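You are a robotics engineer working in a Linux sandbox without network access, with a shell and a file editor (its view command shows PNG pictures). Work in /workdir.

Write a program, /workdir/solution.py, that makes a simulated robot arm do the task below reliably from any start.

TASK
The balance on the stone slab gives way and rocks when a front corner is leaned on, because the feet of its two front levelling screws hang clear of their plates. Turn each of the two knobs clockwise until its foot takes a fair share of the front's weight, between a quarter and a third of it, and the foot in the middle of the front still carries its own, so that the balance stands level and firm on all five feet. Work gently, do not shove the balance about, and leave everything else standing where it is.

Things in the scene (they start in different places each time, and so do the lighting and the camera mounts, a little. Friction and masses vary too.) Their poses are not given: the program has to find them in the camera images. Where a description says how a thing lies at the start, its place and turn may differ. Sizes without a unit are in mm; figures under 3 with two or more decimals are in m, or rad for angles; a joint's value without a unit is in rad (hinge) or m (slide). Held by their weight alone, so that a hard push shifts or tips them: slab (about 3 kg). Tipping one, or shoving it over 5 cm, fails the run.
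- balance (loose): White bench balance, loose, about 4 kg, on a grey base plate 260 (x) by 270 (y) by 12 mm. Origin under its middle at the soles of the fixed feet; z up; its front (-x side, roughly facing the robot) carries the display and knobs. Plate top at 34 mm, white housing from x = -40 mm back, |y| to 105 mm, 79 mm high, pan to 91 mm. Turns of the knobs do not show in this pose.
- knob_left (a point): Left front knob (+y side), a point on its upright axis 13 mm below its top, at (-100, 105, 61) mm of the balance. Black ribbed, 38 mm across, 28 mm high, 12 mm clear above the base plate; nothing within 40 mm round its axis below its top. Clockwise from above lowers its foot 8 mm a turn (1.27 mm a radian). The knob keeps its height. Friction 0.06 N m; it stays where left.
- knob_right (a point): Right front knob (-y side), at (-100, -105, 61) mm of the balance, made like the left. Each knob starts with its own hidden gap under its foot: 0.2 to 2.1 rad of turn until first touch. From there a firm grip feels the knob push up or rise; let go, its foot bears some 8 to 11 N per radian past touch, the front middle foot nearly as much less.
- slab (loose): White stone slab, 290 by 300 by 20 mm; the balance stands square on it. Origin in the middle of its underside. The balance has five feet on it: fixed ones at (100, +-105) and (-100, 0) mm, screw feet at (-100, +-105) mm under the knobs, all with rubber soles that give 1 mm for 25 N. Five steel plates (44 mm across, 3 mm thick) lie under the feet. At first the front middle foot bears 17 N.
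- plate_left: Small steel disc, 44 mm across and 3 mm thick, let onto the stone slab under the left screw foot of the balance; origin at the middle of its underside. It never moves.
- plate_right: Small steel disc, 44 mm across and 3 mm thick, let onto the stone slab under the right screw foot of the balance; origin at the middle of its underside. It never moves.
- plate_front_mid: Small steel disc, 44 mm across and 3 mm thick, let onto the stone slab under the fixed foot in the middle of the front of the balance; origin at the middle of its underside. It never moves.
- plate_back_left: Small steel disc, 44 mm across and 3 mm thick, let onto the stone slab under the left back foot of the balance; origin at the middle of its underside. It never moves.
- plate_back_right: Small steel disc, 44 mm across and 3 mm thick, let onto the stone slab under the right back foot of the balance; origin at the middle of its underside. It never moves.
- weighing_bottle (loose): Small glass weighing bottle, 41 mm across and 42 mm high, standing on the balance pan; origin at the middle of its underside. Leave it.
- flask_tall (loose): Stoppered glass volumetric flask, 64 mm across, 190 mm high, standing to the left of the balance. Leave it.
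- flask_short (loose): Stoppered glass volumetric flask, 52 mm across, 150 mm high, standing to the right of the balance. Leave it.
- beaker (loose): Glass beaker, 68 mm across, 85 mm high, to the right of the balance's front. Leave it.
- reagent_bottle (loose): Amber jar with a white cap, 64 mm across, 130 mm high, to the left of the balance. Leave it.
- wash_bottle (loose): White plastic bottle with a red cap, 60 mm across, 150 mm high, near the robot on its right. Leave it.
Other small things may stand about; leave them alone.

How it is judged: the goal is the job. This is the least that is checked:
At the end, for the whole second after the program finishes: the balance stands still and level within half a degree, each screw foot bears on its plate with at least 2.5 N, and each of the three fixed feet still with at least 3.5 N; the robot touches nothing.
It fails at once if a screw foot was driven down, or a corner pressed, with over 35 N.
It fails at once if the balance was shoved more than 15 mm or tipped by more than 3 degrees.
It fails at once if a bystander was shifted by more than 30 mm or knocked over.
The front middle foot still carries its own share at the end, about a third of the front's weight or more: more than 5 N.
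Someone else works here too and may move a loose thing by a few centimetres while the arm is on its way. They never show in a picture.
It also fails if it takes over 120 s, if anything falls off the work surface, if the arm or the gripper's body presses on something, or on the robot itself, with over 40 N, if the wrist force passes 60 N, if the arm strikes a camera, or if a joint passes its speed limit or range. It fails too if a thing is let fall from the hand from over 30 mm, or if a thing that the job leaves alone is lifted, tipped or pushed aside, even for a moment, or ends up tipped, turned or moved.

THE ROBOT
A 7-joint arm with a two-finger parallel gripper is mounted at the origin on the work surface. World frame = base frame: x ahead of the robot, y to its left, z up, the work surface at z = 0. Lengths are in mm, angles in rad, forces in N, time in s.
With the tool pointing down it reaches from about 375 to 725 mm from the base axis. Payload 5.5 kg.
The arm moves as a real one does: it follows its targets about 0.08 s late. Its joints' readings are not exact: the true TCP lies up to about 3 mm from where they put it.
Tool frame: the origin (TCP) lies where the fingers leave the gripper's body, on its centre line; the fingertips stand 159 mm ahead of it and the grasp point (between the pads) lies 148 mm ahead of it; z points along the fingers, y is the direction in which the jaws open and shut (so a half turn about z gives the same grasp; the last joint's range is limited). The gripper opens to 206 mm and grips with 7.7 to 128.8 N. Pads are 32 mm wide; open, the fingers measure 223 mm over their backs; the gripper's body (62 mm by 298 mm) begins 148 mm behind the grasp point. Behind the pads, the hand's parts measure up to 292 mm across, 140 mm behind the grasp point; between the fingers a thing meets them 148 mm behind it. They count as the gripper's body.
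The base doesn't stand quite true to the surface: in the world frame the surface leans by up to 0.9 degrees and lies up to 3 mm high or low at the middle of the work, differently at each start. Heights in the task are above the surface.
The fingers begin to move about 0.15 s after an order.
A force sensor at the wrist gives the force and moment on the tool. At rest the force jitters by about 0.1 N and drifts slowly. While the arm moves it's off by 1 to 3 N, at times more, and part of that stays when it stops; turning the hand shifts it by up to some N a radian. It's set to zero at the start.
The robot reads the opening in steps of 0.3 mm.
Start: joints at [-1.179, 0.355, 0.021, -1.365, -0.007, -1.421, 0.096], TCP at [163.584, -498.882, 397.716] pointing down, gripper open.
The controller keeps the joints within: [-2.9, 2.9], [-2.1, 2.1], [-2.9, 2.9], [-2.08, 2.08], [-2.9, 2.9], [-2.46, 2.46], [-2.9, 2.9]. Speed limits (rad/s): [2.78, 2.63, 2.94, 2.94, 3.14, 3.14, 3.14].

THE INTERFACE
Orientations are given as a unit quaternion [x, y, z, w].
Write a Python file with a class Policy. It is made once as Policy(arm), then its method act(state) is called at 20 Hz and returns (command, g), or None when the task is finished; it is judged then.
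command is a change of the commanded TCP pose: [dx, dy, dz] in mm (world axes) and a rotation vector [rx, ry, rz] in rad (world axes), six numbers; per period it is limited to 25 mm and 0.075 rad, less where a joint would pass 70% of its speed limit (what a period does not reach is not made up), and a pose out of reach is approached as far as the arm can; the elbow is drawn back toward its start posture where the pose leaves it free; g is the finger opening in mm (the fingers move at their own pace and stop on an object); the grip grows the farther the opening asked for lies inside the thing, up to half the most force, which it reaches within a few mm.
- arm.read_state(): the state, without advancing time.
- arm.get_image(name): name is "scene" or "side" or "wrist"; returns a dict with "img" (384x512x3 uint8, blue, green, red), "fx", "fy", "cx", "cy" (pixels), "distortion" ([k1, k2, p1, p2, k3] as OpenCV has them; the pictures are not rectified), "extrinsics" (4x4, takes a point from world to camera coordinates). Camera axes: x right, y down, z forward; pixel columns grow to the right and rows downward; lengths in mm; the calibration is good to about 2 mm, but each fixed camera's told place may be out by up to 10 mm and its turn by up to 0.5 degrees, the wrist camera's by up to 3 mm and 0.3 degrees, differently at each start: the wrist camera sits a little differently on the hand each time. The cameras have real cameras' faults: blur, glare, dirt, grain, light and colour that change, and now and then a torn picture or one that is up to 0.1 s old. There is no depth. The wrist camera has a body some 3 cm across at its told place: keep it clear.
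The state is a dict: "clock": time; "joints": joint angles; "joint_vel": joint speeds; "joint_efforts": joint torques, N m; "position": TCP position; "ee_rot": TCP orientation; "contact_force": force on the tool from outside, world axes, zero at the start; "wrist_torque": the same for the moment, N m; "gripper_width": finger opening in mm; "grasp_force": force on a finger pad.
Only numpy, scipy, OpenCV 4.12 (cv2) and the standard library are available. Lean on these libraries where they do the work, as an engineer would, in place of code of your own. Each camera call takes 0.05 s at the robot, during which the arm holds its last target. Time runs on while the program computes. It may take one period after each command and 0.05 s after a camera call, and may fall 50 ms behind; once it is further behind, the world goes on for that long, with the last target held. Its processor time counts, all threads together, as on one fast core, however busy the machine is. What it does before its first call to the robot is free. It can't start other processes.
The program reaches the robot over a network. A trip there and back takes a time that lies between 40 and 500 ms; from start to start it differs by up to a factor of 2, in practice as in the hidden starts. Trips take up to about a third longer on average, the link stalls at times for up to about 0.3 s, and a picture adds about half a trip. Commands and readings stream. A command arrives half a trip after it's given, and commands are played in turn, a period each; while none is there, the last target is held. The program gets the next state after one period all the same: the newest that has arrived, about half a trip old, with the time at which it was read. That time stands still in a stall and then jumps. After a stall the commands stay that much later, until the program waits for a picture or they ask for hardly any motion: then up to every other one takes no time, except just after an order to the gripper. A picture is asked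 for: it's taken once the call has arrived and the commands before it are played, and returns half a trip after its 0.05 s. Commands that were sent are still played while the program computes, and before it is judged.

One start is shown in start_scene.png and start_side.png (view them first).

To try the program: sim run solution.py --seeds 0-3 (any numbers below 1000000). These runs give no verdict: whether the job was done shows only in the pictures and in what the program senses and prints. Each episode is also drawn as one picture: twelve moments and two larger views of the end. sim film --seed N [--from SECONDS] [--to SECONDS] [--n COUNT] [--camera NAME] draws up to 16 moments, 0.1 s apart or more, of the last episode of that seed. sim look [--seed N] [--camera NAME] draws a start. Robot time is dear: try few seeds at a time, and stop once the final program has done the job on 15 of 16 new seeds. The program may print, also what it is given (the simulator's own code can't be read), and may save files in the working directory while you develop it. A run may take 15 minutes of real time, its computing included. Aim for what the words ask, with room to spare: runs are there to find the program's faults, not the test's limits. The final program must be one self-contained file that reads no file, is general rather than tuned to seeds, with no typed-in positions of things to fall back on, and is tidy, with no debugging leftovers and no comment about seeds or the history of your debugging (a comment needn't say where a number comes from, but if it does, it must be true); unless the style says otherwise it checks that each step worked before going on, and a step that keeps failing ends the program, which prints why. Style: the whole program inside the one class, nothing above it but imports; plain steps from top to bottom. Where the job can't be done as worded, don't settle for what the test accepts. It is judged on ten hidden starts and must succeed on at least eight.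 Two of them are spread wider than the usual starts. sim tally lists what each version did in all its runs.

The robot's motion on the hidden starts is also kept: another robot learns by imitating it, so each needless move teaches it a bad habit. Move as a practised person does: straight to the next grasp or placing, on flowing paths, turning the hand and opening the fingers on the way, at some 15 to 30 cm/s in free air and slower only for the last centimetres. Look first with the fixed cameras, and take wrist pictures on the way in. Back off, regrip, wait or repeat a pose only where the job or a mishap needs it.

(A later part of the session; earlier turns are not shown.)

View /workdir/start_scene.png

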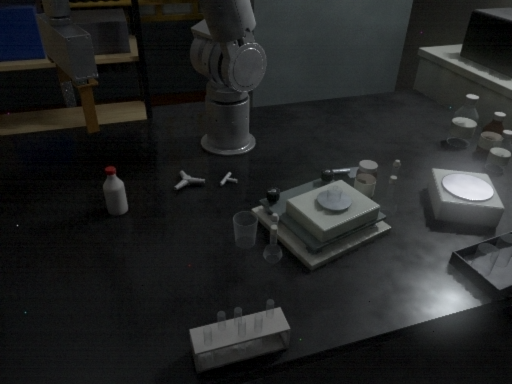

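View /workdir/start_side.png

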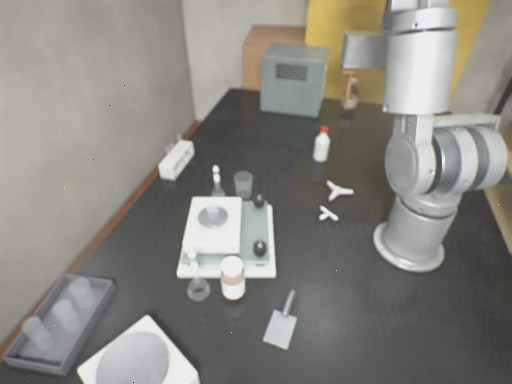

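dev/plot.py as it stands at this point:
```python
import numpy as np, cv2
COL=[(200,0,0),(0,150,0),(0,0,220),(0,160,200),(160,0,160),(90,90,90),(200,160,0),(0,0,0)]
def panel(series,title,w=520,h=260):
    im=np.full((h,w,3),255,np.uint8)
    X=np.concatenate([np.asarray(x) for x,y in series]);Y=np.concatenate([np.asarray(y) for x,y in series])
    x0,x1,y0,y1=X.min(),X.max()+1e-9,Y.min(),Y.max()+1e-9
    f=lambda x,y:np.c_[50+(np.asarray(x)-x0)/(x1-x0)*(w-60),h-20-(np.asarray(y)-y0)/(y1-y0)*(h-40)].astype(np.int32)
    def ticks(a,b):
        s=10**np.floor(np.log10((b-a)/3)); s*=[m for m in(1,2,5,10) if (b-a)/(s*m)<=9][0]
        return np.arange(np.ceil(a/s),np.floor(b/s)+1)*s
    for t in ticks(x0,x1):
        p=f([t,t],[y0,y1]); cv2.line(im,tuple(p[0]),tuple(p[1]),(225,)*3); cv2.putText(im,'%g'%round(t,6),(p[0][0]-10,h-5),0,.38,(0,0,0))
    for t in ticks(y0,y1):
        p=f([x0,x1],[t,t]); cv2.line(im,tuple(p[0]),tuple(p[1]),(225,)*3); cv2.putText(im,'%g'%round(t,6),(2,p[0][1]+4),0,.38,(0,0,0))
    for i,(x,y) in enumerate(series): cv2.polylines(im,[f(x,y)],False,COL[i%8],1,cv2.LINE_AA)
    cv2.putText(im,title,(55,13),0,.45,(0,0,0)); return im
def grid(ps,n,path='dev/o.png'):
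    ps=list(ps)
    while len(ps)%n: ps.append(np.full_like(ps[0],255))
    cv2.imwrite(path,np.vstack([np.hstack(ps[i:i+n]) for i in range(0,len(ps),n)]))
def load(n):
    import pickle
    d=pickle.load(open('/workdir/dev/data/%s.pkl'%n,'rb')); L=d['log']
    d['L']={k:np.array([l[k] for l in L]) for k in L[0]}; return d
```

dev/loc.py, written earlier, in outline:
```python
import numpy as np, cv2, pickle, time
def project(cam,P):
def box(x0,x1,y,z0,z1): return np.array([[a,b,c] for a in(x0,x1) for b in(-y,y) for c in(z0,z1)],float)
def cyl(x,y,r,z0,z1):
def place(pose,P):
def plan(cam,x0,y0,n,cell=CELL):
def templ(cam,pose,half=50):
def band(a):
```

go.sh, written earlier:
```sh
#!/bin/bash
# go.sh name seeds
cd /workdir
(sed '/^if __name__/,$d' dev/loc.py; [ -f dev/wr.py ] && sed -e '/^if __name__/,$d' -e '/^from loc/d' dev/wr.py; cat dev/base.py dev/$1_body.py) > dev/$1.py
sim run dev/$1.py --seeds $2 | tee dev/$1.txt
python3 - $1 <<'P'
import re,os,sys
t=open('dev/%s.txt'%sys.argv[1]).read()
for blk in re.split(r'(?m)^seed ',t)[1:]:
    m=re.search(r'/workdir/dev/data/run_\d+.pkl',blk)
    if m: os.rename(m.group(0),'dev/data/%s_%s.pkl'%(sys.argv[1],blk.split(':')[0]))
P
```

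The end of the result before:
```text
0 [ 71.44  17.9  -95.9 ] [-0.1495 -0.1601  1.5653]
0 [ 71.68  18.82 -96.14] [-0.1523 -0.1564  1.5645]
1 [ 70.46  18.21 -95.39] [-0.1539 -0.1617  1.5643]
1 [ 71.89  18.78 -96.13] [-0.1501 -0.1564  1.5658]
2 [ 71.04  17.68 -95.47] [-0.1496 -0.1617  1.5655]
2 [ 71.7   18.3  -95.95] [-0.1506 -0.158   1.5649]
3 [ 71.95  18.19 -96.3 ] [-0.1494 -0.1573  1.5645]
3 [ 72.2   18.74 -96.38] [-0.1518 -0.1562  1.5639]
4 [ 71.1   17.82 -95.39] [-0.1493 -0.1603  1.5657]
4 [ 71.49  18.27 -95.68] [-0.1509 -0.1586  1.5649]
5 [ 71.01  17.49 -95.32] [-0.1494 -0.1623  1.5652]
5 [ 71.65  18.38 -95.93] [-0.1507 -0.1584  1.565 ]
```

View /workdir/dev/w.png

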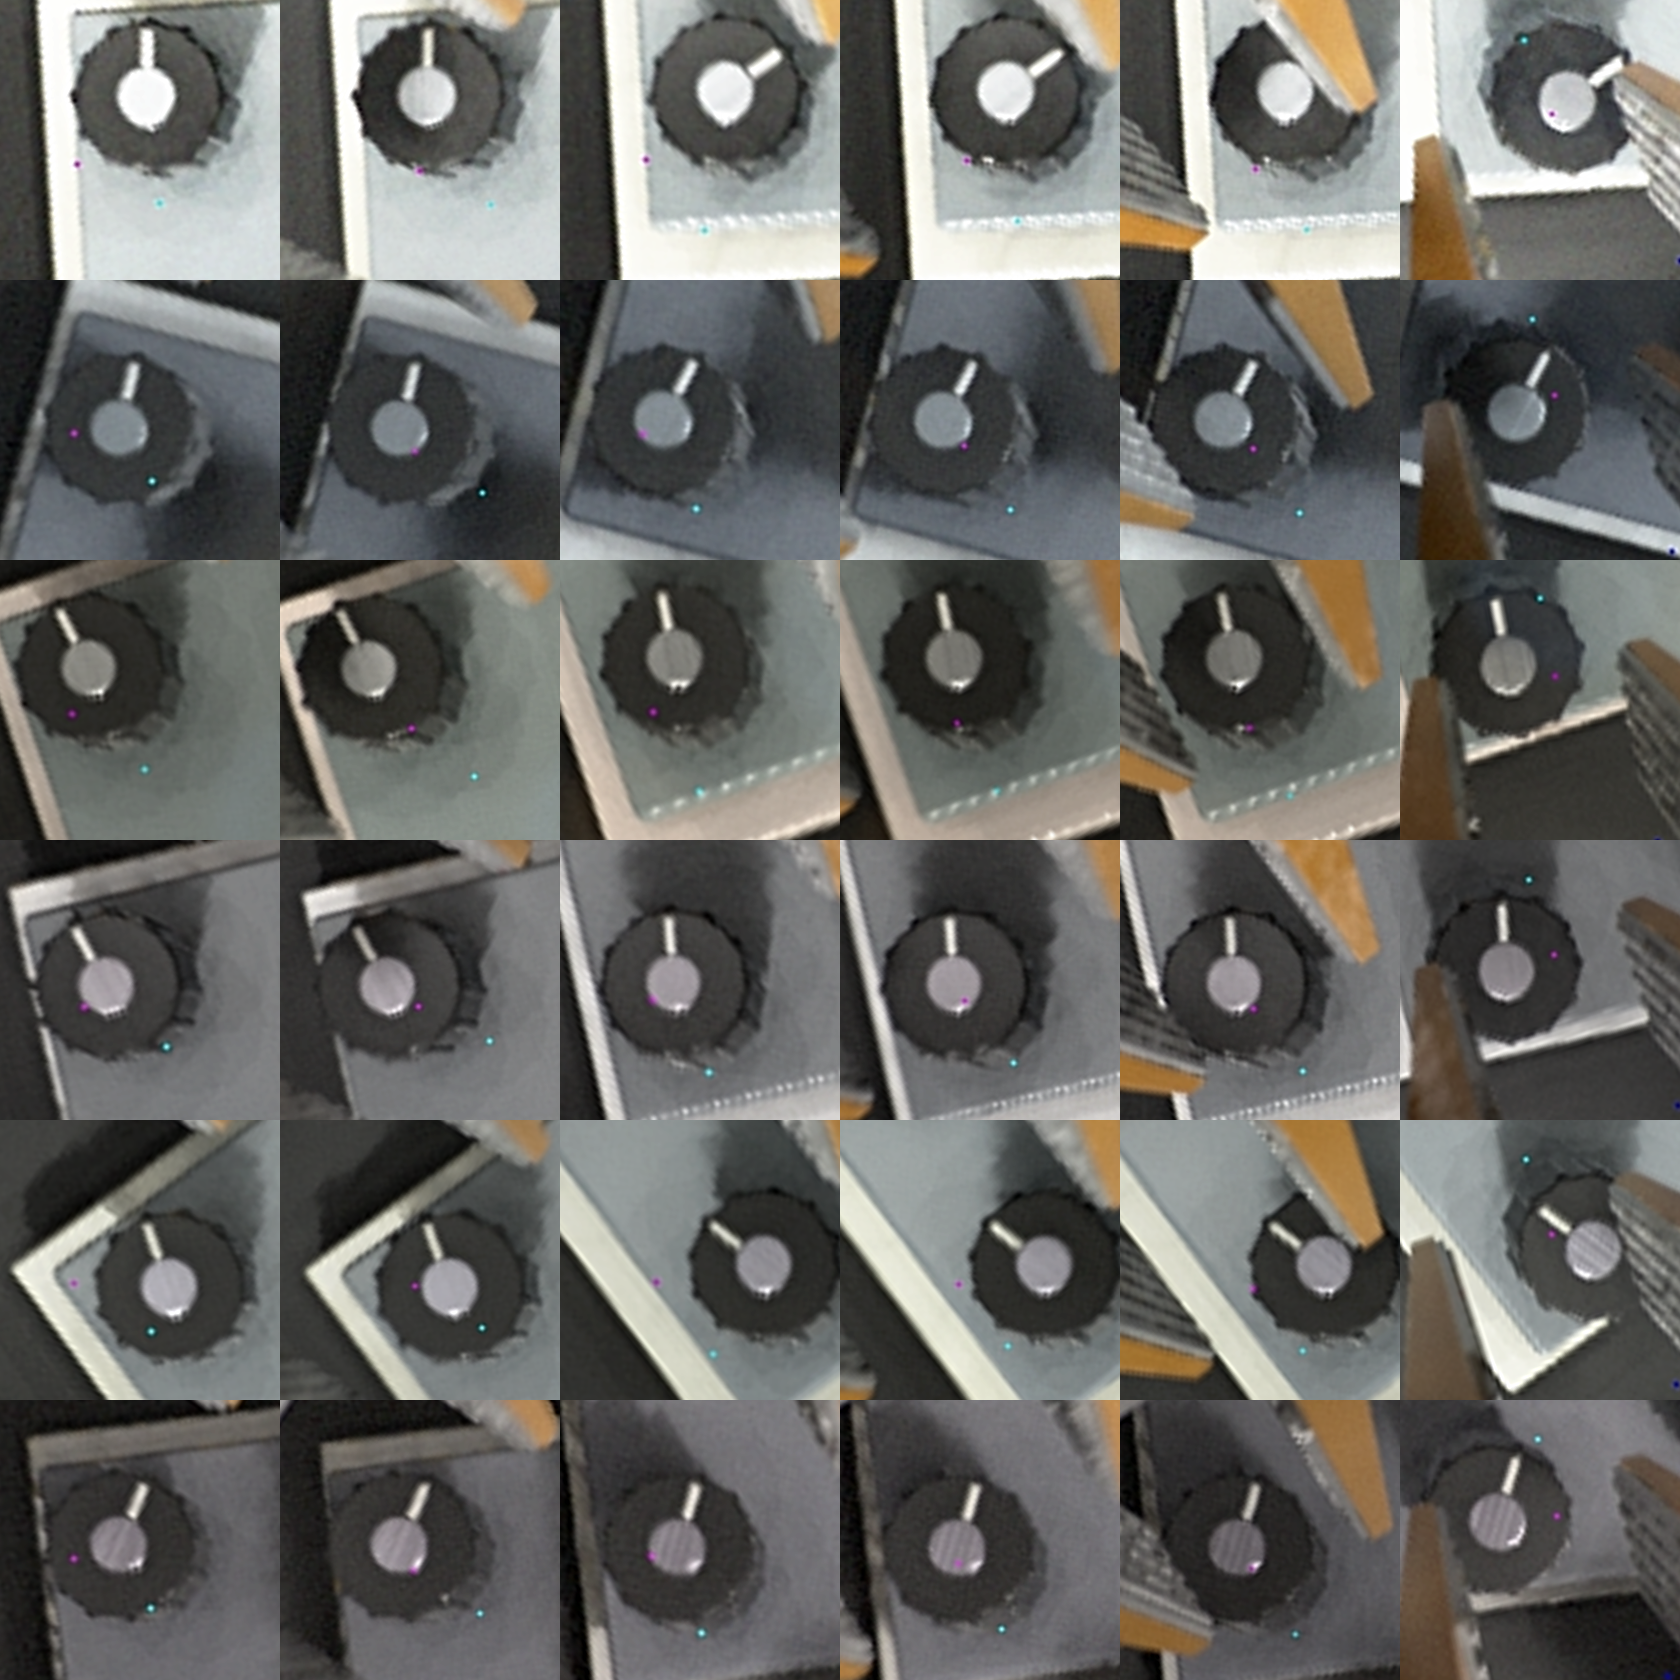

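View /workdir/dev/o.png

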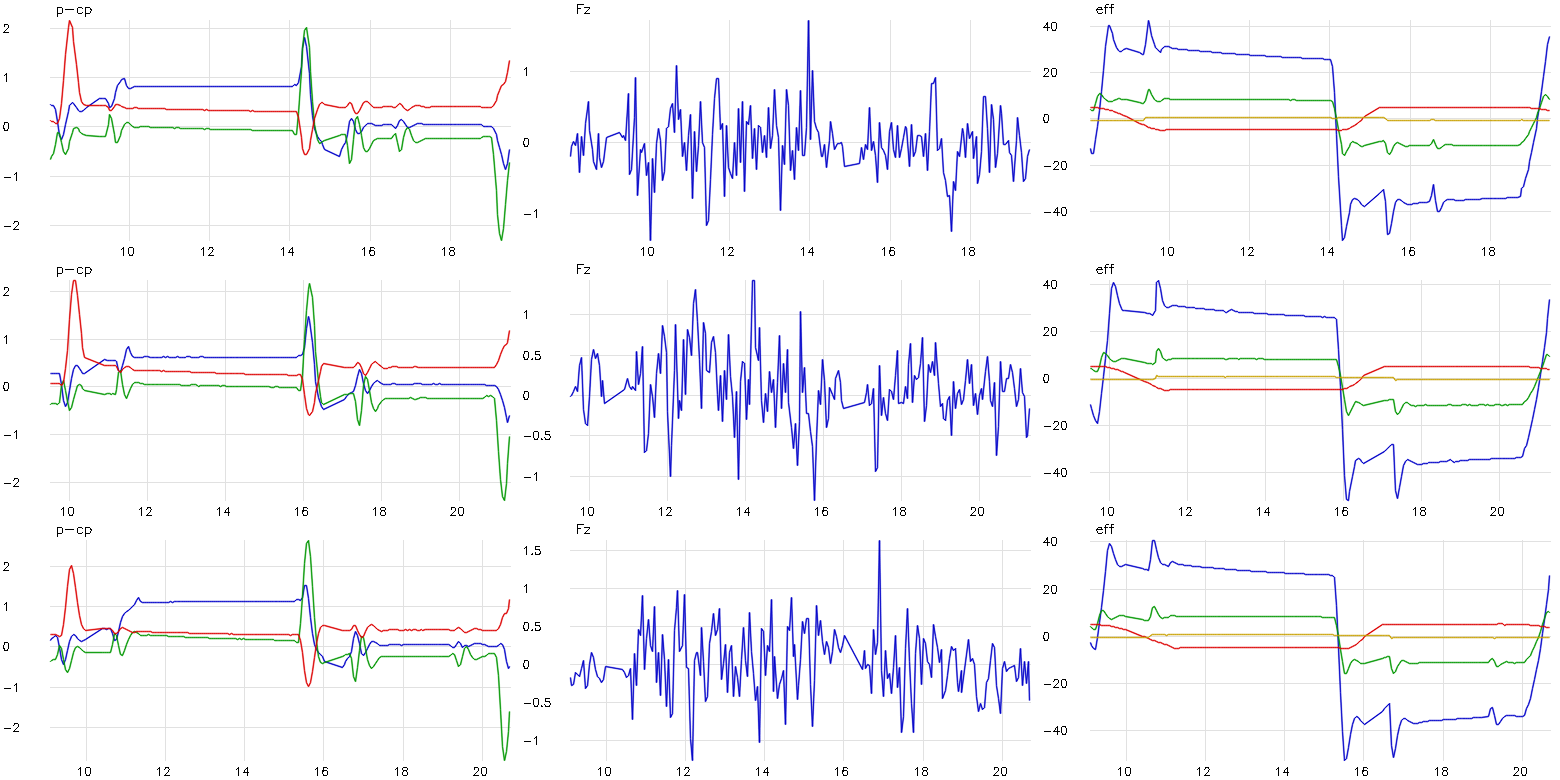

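```bash
cd /workdir; python3 - <<'E'
import sys; sys.path.insert(0,'dev')
from plot import *
from scipy.spatial.transform import Rotation as Rot
ps=[]
d=load('p1_0'); L=d['L']
m=L['clock']>6.5; t=L['clock'][m]
for j in range(7):
    ps+=[panel([(t,L['joints'][m,j])],'q%d'%(j+1),h=200),panel([(t,L['joint_efforts'][m,j])],'eff',h=200)]
    if j<3: ps+=[panel([(t[t>8],L['position'][m,j][t>8])],'p',h=200)]
    elif j<5: ps+=[panel([(t,Rot.from_quat(L['ee_rot'][m]).as_matrix()[:,j-3,2])],'zaxis',h=200)]
    else: ps+=[panel([(t,L['gripper_width'][m])],'w',h=200)]
grid(ps,3)
E
```

View /workdir/dev/o.png

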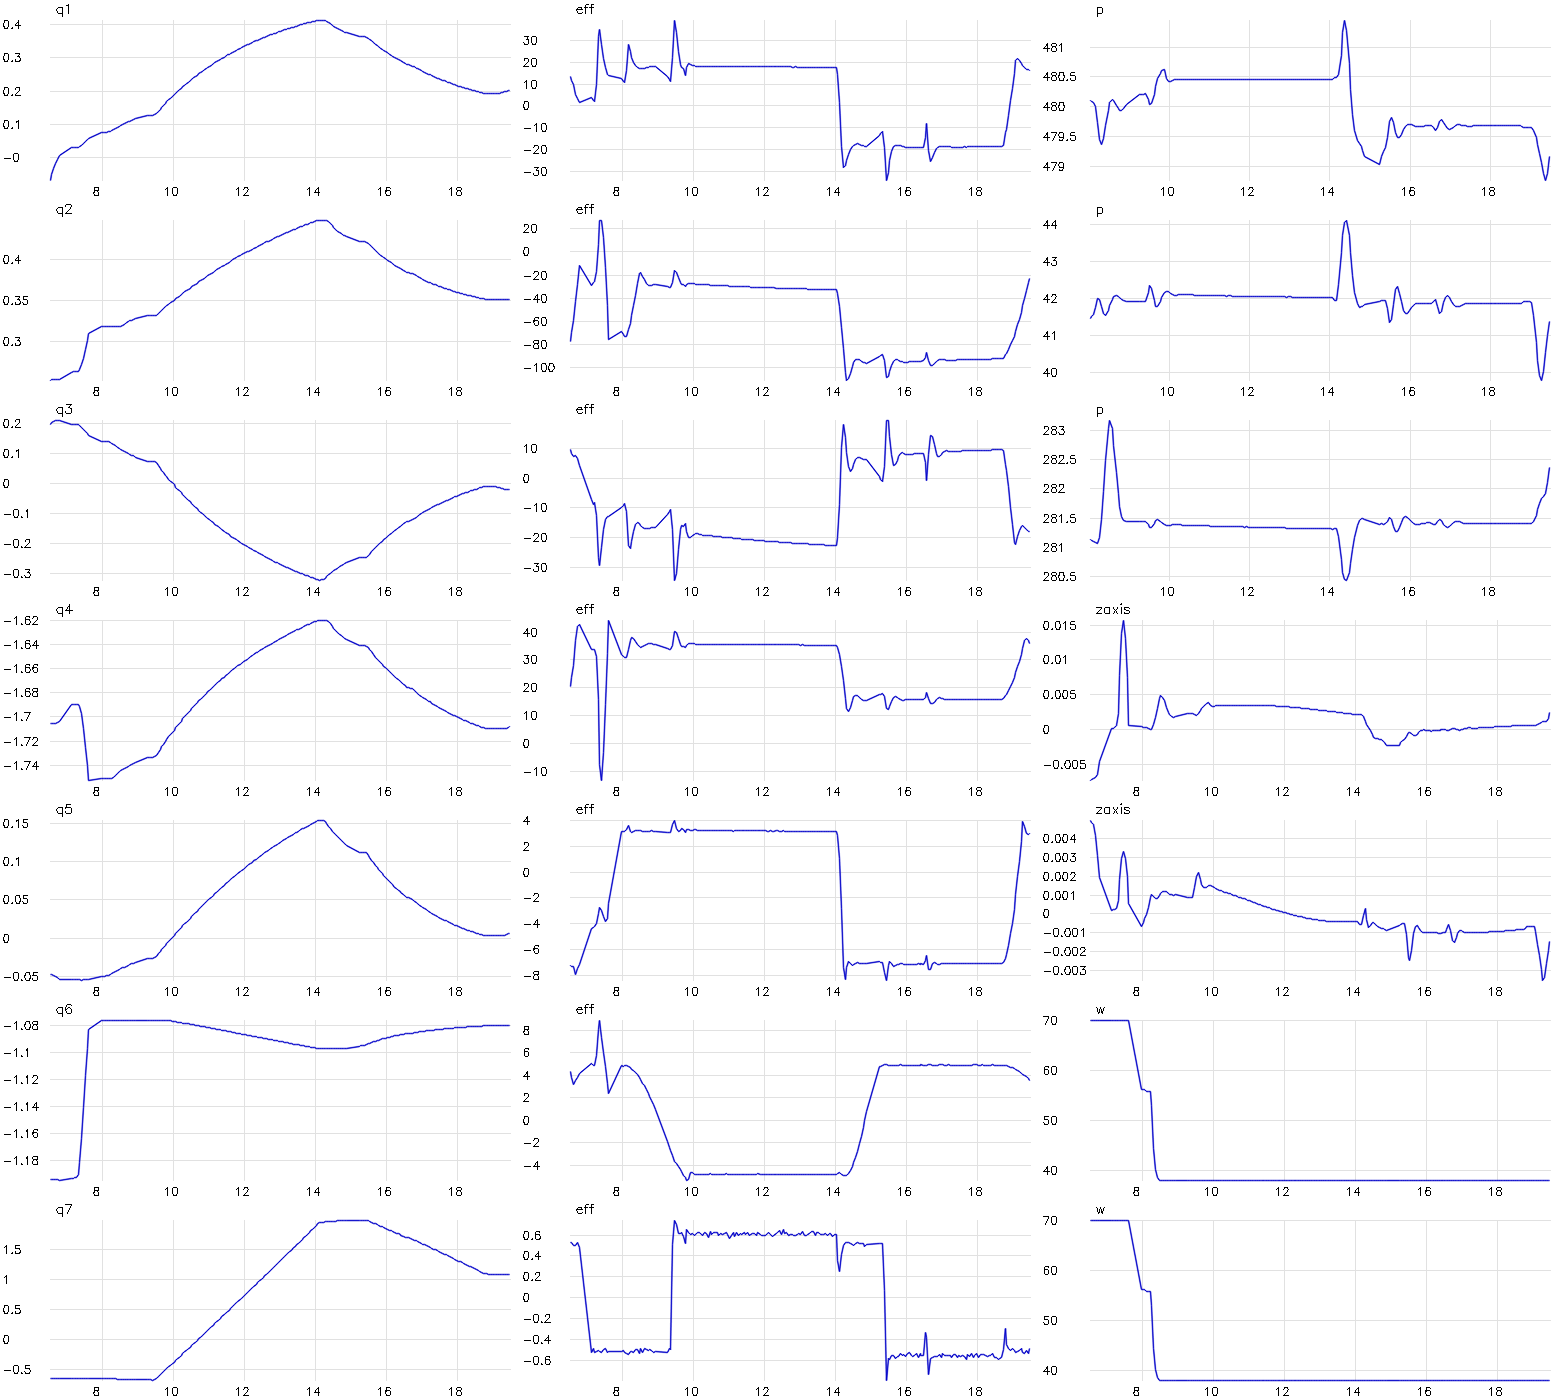

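```bash
cd /workdir; cat > dev/wr.py <<'E'
from loc import *
from scipy import ndimage, optimize
def flat(cam,c,half,cell,z):
    n=2*half+1; X,Y=np.meshgrid(c[0]+cell*(np.arange(n)-half),c[1]+cell*(np.arange(n)-half))
    uv=project(cam,np.c_[X.ravel(),Y.ravel(),np.full(X.size,z)]).reshape(n,n,2).astype(np.float32)
    return cv2.remap(cv2.medianBlur(cv2.cvtColor(cam['img'],cv2.COLOR_BGR2GRAY),3),uv,None,cv2.INTER_LINEAR).astype(np.float32)
def hub(cam,guess,reach=50,z=97):
    half=2*(reach+17); g=np.sqrt(flat(cam,guess,half,.5,z))
    r=np.hypot(*np.mgrid[-32:33,-32:33])*.5
    T=np.clip((7-r)+.5,0,1).astype(np.float32)
    S=cv2.matchTemplate(g,T,cv2.TM_CCOEFF_NORMED,mask=(r<16).astype(np.float32)); S=np.nan_to_num(S,nan=0,posinf=0,neginf=0)
    _,v,_,(i,j)=cv2.minMaxLoc(S)
    S2=S.copy(); cv2.circle(S2,(i,j),20,0,-1)
    c=np.array([i+32.,j+32])
    a=np.linspace(0,2*np.pi,48,endpoint=False); D=np.c_[np.cos(a),np.sin(a)]; rr=np.arange(9,19.1,.25)
    P=c+D[:,None]*rr[:,None]; prof=ndimage.map_coordinates(g,[P[...,1],P[...,0]],order=1)
    e=c+D*rr[ndimage.gaussian_filter1d(prof,4,axis=1,order=1).argmin(1)][:,None]
    f=optimize.least_squares(lambda x:np.linalg.norm(e-x[:2],axis=1)-x[2],[*c,14],loss='cauchy',f_scale=.4)
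    return guess[:2]+(f.x[:2]-half)*.5,v,S2.max(),f.x[2]*.5,np.median(abs(f.fun))*.5
if __name__=='__main__':
    np.set_printoptions(precision=2,suppress=True)
    for s in range(6):
        d=pickle.load(open('dev/data/p1_%d.pkl'%s,'rb')); pose=d['extra']['pose']
        for i,c in enumerate([p for p in d['pics'] if p['name']=='wrist']):
            kn=place(pose,np.array([[-100,-105 if i<2 else 105,97.]]))[0]
            t=time.time();r=hub(c,kn); print(s,i,r[0]-kn[:2],np.array(r[1:]),round(time.time()-t,2))
E
python3 dev/wr.py
```

```text
0 0 [  1.42 -11.05] [0.89 0.54 7.27 0.15] 0.17
0 1 [  1.57 -11.19] [0.88 0.53 7.25 0.06] 0.16
0 2 [  6.24 -12.39] [0.88 0.61 7.17 0.11] 0.08
0 3 [  6.34 -12.38] [0.88 0.51 7.14 0.13] 0.09
0 4 [  6.15 -12.23] [0.64 0.49 7.   0.22] 0.09
0 5 [ 6.63 -9.87] [0.79 0.57 7.26 0.19] 0.09
1 0 [-5.43  1.78] [0.82 0.59 6.95 0.1 ] 0.09
1 1 [-5.23  2.  ] [0.83 0.58 7.03 0.11] 0.09
1 2 [-9.21 -0.29] [0.83 0.59 7.23 0.14] 0.09
1 3 [-9.35 -0.01] [0.84 0.56 7.14 0.14] 0.09
1 4 [-9.29 -0.12] [0.83 0.53 7.15 0.11] 0.09
1 5 [-5.98 -1.91] [0.76 0.66 7.16 0.09] 0.09
2 0 [-12.96  -8.04] [0.87 0.63 6.82 0.12] 0.09
2 1 [-12.94  -7.88] [0.87 0.59 6.83 0.09] 0.09
2 2 [ -6.5 -10.7] [0.84 0.5  7.   0.17] 0.09
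2 3 [ -6.59 -10.46] [0.83 0.52 7.04 0.09] 0.09
2 4 [ -6.6  -10.54] [0.84 0.51 7.02 0.07] 0.09
2 5 [-8.06 -8.74] [0.8  0.57 7.03 0.16] 0.09
3 0 [-8.51  1.31] [0.89 0.66 6.91 0.11] 0.11
3 1 [-8.28  1.33] [0.89 0.7  6.91 0.12] 0.09
3 2 [-6.81  0.6 ] [0.87 0.54 6.82 0.13] 0.09
3 3 [-6.66  0.89] [0.85 0.55 6.84 0.14] 0.09
3 4 [-6.61  0.75] [0.87 0.55 6.86 0.12] 0.09
3 5 [-8.57 -2.12] [0.85 0.6  7.09 0.18] 0.09
4 0 [7.19 6.8 ] [0.9  0.59 7.03 0.13] 0.1
4 1 [7.32 6.68] [0.9  0.58 7.07 0.11] 0.09
4 2 [15.82  0.94] [0.89 0.54 6.91 0.13] 0.09
4 3 [15.95  1.14] [0.87 0.54 7.03 0.14] 0.09
4 4 [15.86  1.24] [0.64 0.49 6.91 0.11] 0.09
4 5 [13.17 -2.51] [0.72 0.6  6.99 0.19] 0.09
5 0 [-5.41  1.05] [0.84 0.59 6.98 0.14] 0.09
5 1 [-5.29  1.16] [0.84 0.58 6.99 0.1 ] 0.09
5 2 [-5.8   1.76] [0.81 0.53 7.02 0.15] 0.09
5 3 [-5.81  1.86] [0.81 0.55 7.03 0.13] 0.09
5 4 [-5.81  1.77] [0.8  0.55 7.03 0.12] 0.09
5 5 [-10.68  -4.64] [0.79 0.6  7.1  0.19] 0.09
```

```bash
cd /workdir; cat >> dev/base.py <<'E'
    def approach(s,pose,side,first):
        kn=place(pose,np.array([[-100,105*side,97.]]))[0]
        yaw=np.arctan2(kn[1],kn[0])+0.8; s.g=70; s.tag='fly'
        if first: yield from s.move(kn+[0,0,159+130],down(yaw-1.2))
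        yield from s.move(kn+[0,0,159+60],down(yaw-1.2))
        yield from s.wait(3); m1=hub(s.pic('wrist'),kn)[0]
        yield from s.move(np.r_[m1,97+159+20],down(yaw))
        yield from s.wait(3); m2=hub(s.pic('wrist'),m1,15)[0]
        z=lambda m:complex(*m)
        e=(z(m2)-z(m1))/(np.exp(1j*yaw)-np.exp(1j*(yaw-1.2))); K=z(m2)-e*np.exp(1j*yaw)
        print('e',np.round(e,2),'K',np.round(K,1)); s.g=50; s.tag='down'
        yield from s.move(np.array([K.real,K.imag,84+148]),v=80)
E
cat > dev/p2_body.py <<'E'
class Policy(Base):
    def run(s):
        v,pose=locate([s.pic('scene'),s.pic('side')]); s.extra['pose']=pose
        for k,side in enumerate((-1,1)):
            yield from s.approach(pose,side,k==0)
            s.tag='pre%d'%k; yield from s.wait(20); F0=s.st['contact_force']
            s.tag='close%d'%k
            for g in np.arange(44,33,-.5): s.g=g; yield np.zeros(6)
            yield from s.wait(20)
            s.tag='turn%d'%k; F=np.zeros(3)
            for i in range(190):
                F=.7*F+.3*(s.st['contact_force']-F0)
                if F[2]>12 or np.hypot(*F[:2])>20: break
                yield s.step(s.p+np.r_[F[:2],0]*(0.003 if k else 0),Rot.from_rotvec([0,0,-.015])*s.R)
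            print(i,F)
            s.tag='hold%d'%k; yield from s.wait(30)
            s.pic('wrist')
            s.tag='open%d'%k; s.g=50; yield from s.wait(20)
            s.tag='up'; yield from s.move(s.p+[0,0,70])
E
time dev/go.sh p2 0-1
cat > dev/show.py <<'E'
import sys; sys.path.insert(0,'dev')
from plot import *
from scipy.spatial.transform import Rotation as Rot
ps=[]
for n in sys.argv[1:]:
  d=load(n); L=d['L']
  for k in '01':
    m=np.array([t.endswith(k) for t in L['tag']]); 
    if not m.any(): continue
    t=L['clock'][m]; R=Rot.from_quat(L['ee_rot'][m]).as_matrix(); G=L['position'][m]+148*R[:,:,2]; F=L['contact_force'][m]
    ps+=[panel([(t,F[:,i]) for i in range(3)],n+' F',w=500),panel([(t,L['wrist_torque'][m,i]) for i in range(3)],'M',w=500),panel([(t,G[:,i]-G[10,i]) for i in range(3)],'grasp pt',w=500),panel([(t,L['gripper_width'][m]),(t,L['grasp_force'][m]),(t,10*L['joints'][m,6])],'w,gf,10q7',w=500)]
grid(ps,4)
E
python3 dev/show.py p2_0 p2_1
```

View /workdir/dev/o.png

```text
seed 0: ran (42.63 s, 0.34 s of it while the program computed)
  peaks (forces smoothed over 0.04 s; joint_speed as a share of its limit): {'wrist_N': 36.66, 'joint_speed': 0.4}
  printed:
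    e (-0.93-0.4j) K (470.8-177.9j)
    136 [-2.06055598  7.58213834 12.01497721]
    e (-1.33-0.17j) K (486.7+30.9j)
    189 [-1.80591267  2.53978175  8.04634314]
    /workdir/dev/data/run_790702959003.pkl
seed 1: ran (41.69 s, 0.25 s of it while the program computed)
  peaks (forces smoothed over 0.04 s; joint_speed as a share of its limit): {'wrist_N': 40.83, 'joint_speed': 0.39}
  printed:
    e (0.26+1.74j) K (524.9-125.1j)
    133 [-5.86521825  3.88595737 12.1498535 ]
    e (-0.01+1.82j) K (472.7+77.9j)
    147 [-2.10946551 -3.13563326 12.21200728]
    /workdir/dev/data/run_789992118446.pkl
seed 0 drawn, picture: /workdir/pics/film_26_0.png
seed 1 drawn, picture: /workdir/pics/film_26_1.png
2 run

real	1m1.002s
user	0m0.075s
sys	0m0.037s
```

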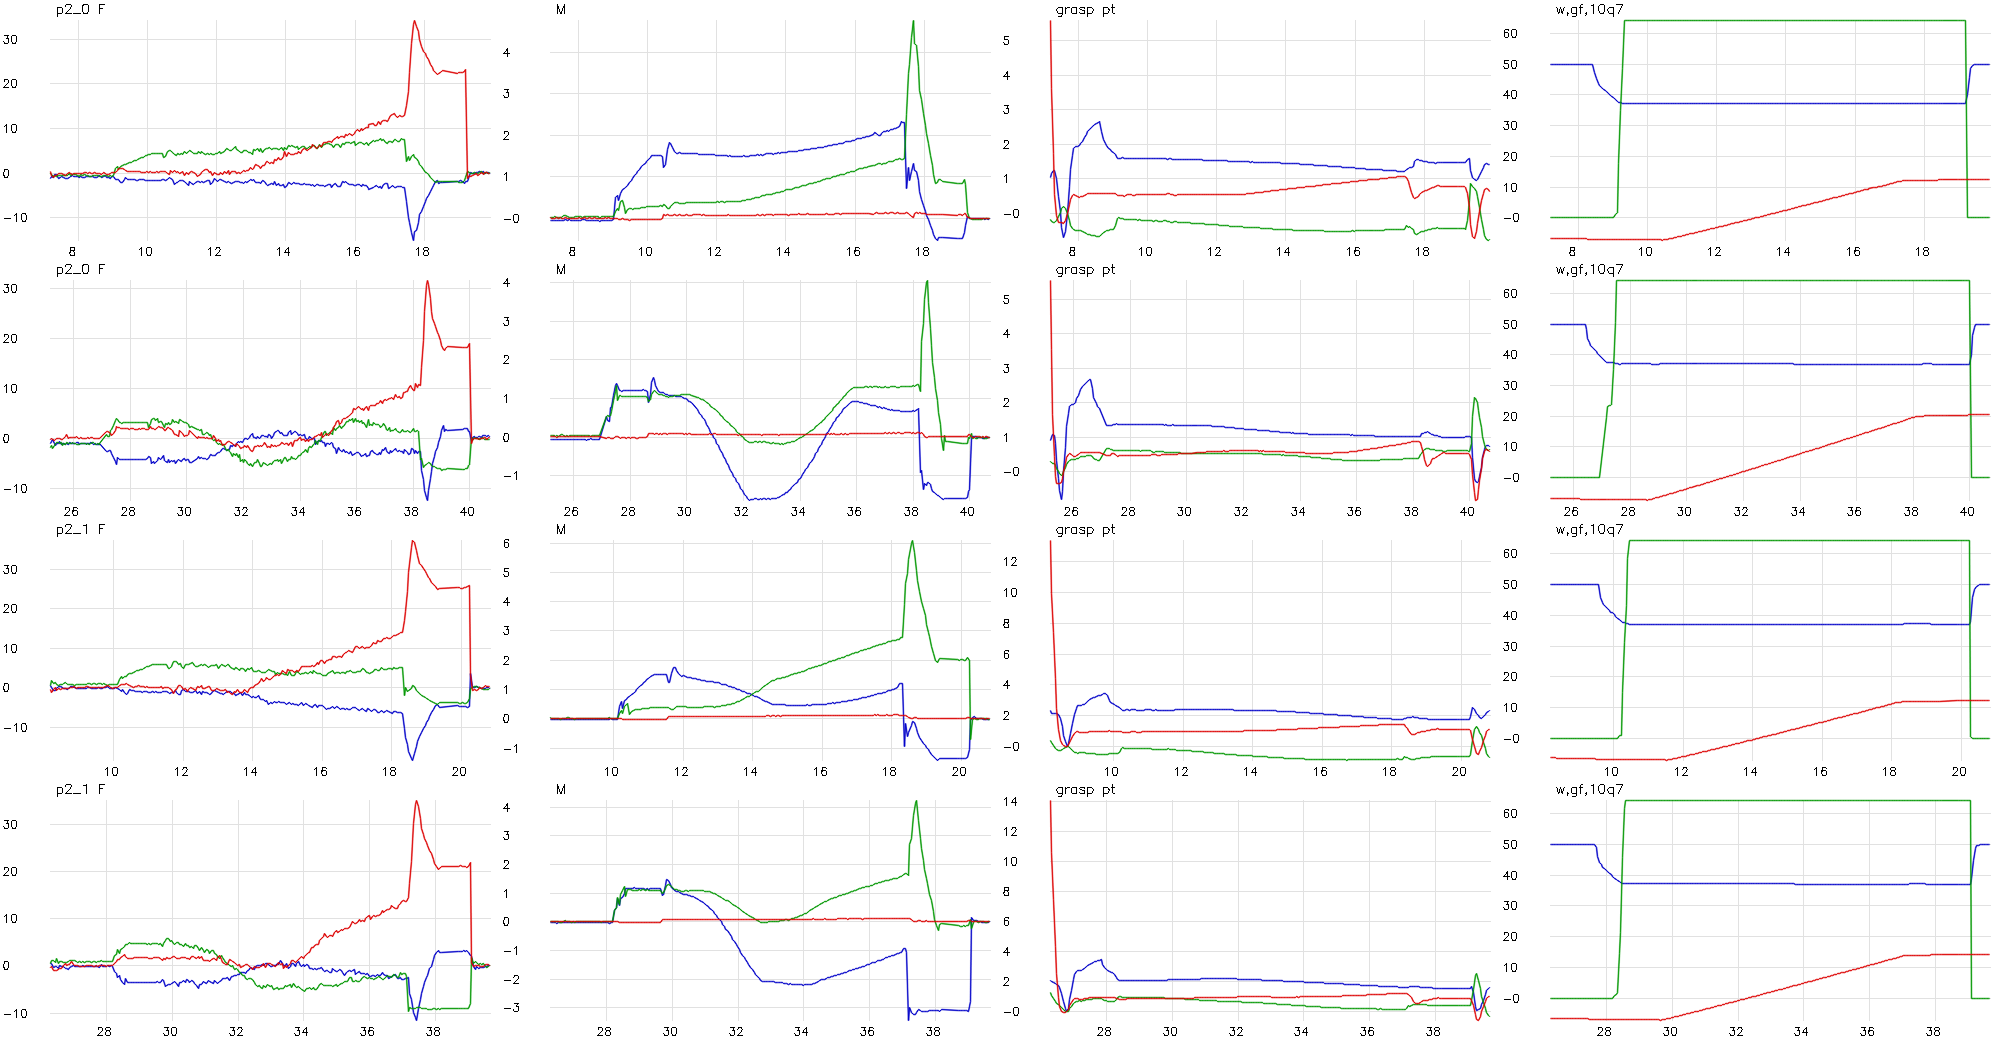

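```bash
cd /workdir; cat > dev/p3_body.py <<'E'
class Policy(Base):
    def run(s):
        v,pose=locate([s.pic('scene'),s.pic('side')]); s.extra['pose']=pose
        for k,side in enumerate((-1,1)):
            yield from s.approach(pose,side,k==0)
            def tick(d=np.zeros(3)): return s.step(s.p+d,Rot.from_rotvec([0,0,-.01])*s.R)
            s.tag='pre%d'%k
            for i in range(30): yield tick()
            F0=s.st['contact_force']
            s.tag='close%d'%k
            for g in np.arange(44,33,-1): s.g=g; yield tick()
            s.tag='turn%d'%k; F=np.zeros(3); A=np.array([.3,.3,.25]); W=2*np.pi*np.array([.31,.43,.62])
            for i in range(290):
                F=.95*F+.05*(s.st['contact_force']-F0)
                if F[2]>6 or np.hypot(*F[:2])>15: break
                yield tick(A*(np.sin(W*(i+1)/20)-np.sin(W*i/20)))
            print(i,F)
            s.tag='open%d'%k; s.g=50
            for i in range(12): yield tick()
            s.tag='up'; yield from s.move(s.p+[0,0,70])
E
time dev/go.sh p3 0-3;python3 dev/show.py p3_0 p3_1 p3_2
```

View /workdir/dev/o.png

```text
seed 0: ran (37.82 s, 0.34 s of it while the program computed)
  peaks (forces smoothed over 0.04 s; joint_speed as a share of its limit): {'wrist_N': 14.39, 'joint_speed': 0.4}
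  printed:
    e (-0.93-0.35j) K (470.8-177.9j)
    133 [-3.34671203  6.46890608  6.01129354]
    e (-1.29-0.1j) K (486.5+30.9j)
    231 [-4.10324655  6.22003404  6.09693952]
    /workdir/dev/data/run_906327194488.pkl
seed 1: ran (34.86 s, 0.26 s of it while the program computed)
  peaks (forces smoothed over 0.04 s; joint_speed as a share of its limit): {'wrist_N': 16.62, 'joint_speed': 0.39}
  printed:
    e (0.28+1.86j) K (524.8-125.2j)
    131 [-6.03972744  2.34402393  6.06946466]
    e (0.11+1.86j) K (472.5+77.7j)
    151 [-7.24490247  2.43466649  6.04344524]
    /workdir/dev/data/run_900865865888.pkl
seed 2: ran (34.73 s, 0.31 s of it while the program computed)
  peaks (forces smoothed over 0.04 s; joint_speed as a share of its limit): {'wrist_N': 15.62, 'joint_speed': 0.41}
  printed:
    e (0.02-0.93j) K (452.9-68j)
    124 [-4.88902267  4.67988934  6.06259033]
    e (-0.38-0.81j) K (524.3+129.1j)
    159 [-7.03561308  4.28774724  6.09615952]
    /workdir/dev/data/run_900633794175.pkl
seed 3: ran (31.82 s, 0.37 s of it while the program computed)
  peaks (forces smoothed over 0.04 s; joint_speed as a share of its limit): {'wrist_N': 14.76, 'joint_speed': 0.4}
  printed:
    e (1.99-0.1j) K (414-146.2j)
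    96 [-4.26314482  5.92918523  6.18805063]
    e (1.8-0.1j) K (465.6+57j)
    156 [-2.78874301  4.54678137  6.01515252]
    /workdir/dev/data/run_893688124010.pkl
seed 0 drawn, picture: /workdir/pics/film_30_0.png
seed 1 drawn, picture: /workdir/pics/film_30_1.png
seed 2 drawn, picture: /workdir/pics/film_30_2.png
seed 3 drawn, picture: /workdir/pics/film_30_3.png
4 run

real	1m16.094s
user	0m0.130s
sys	0m0.011s
```

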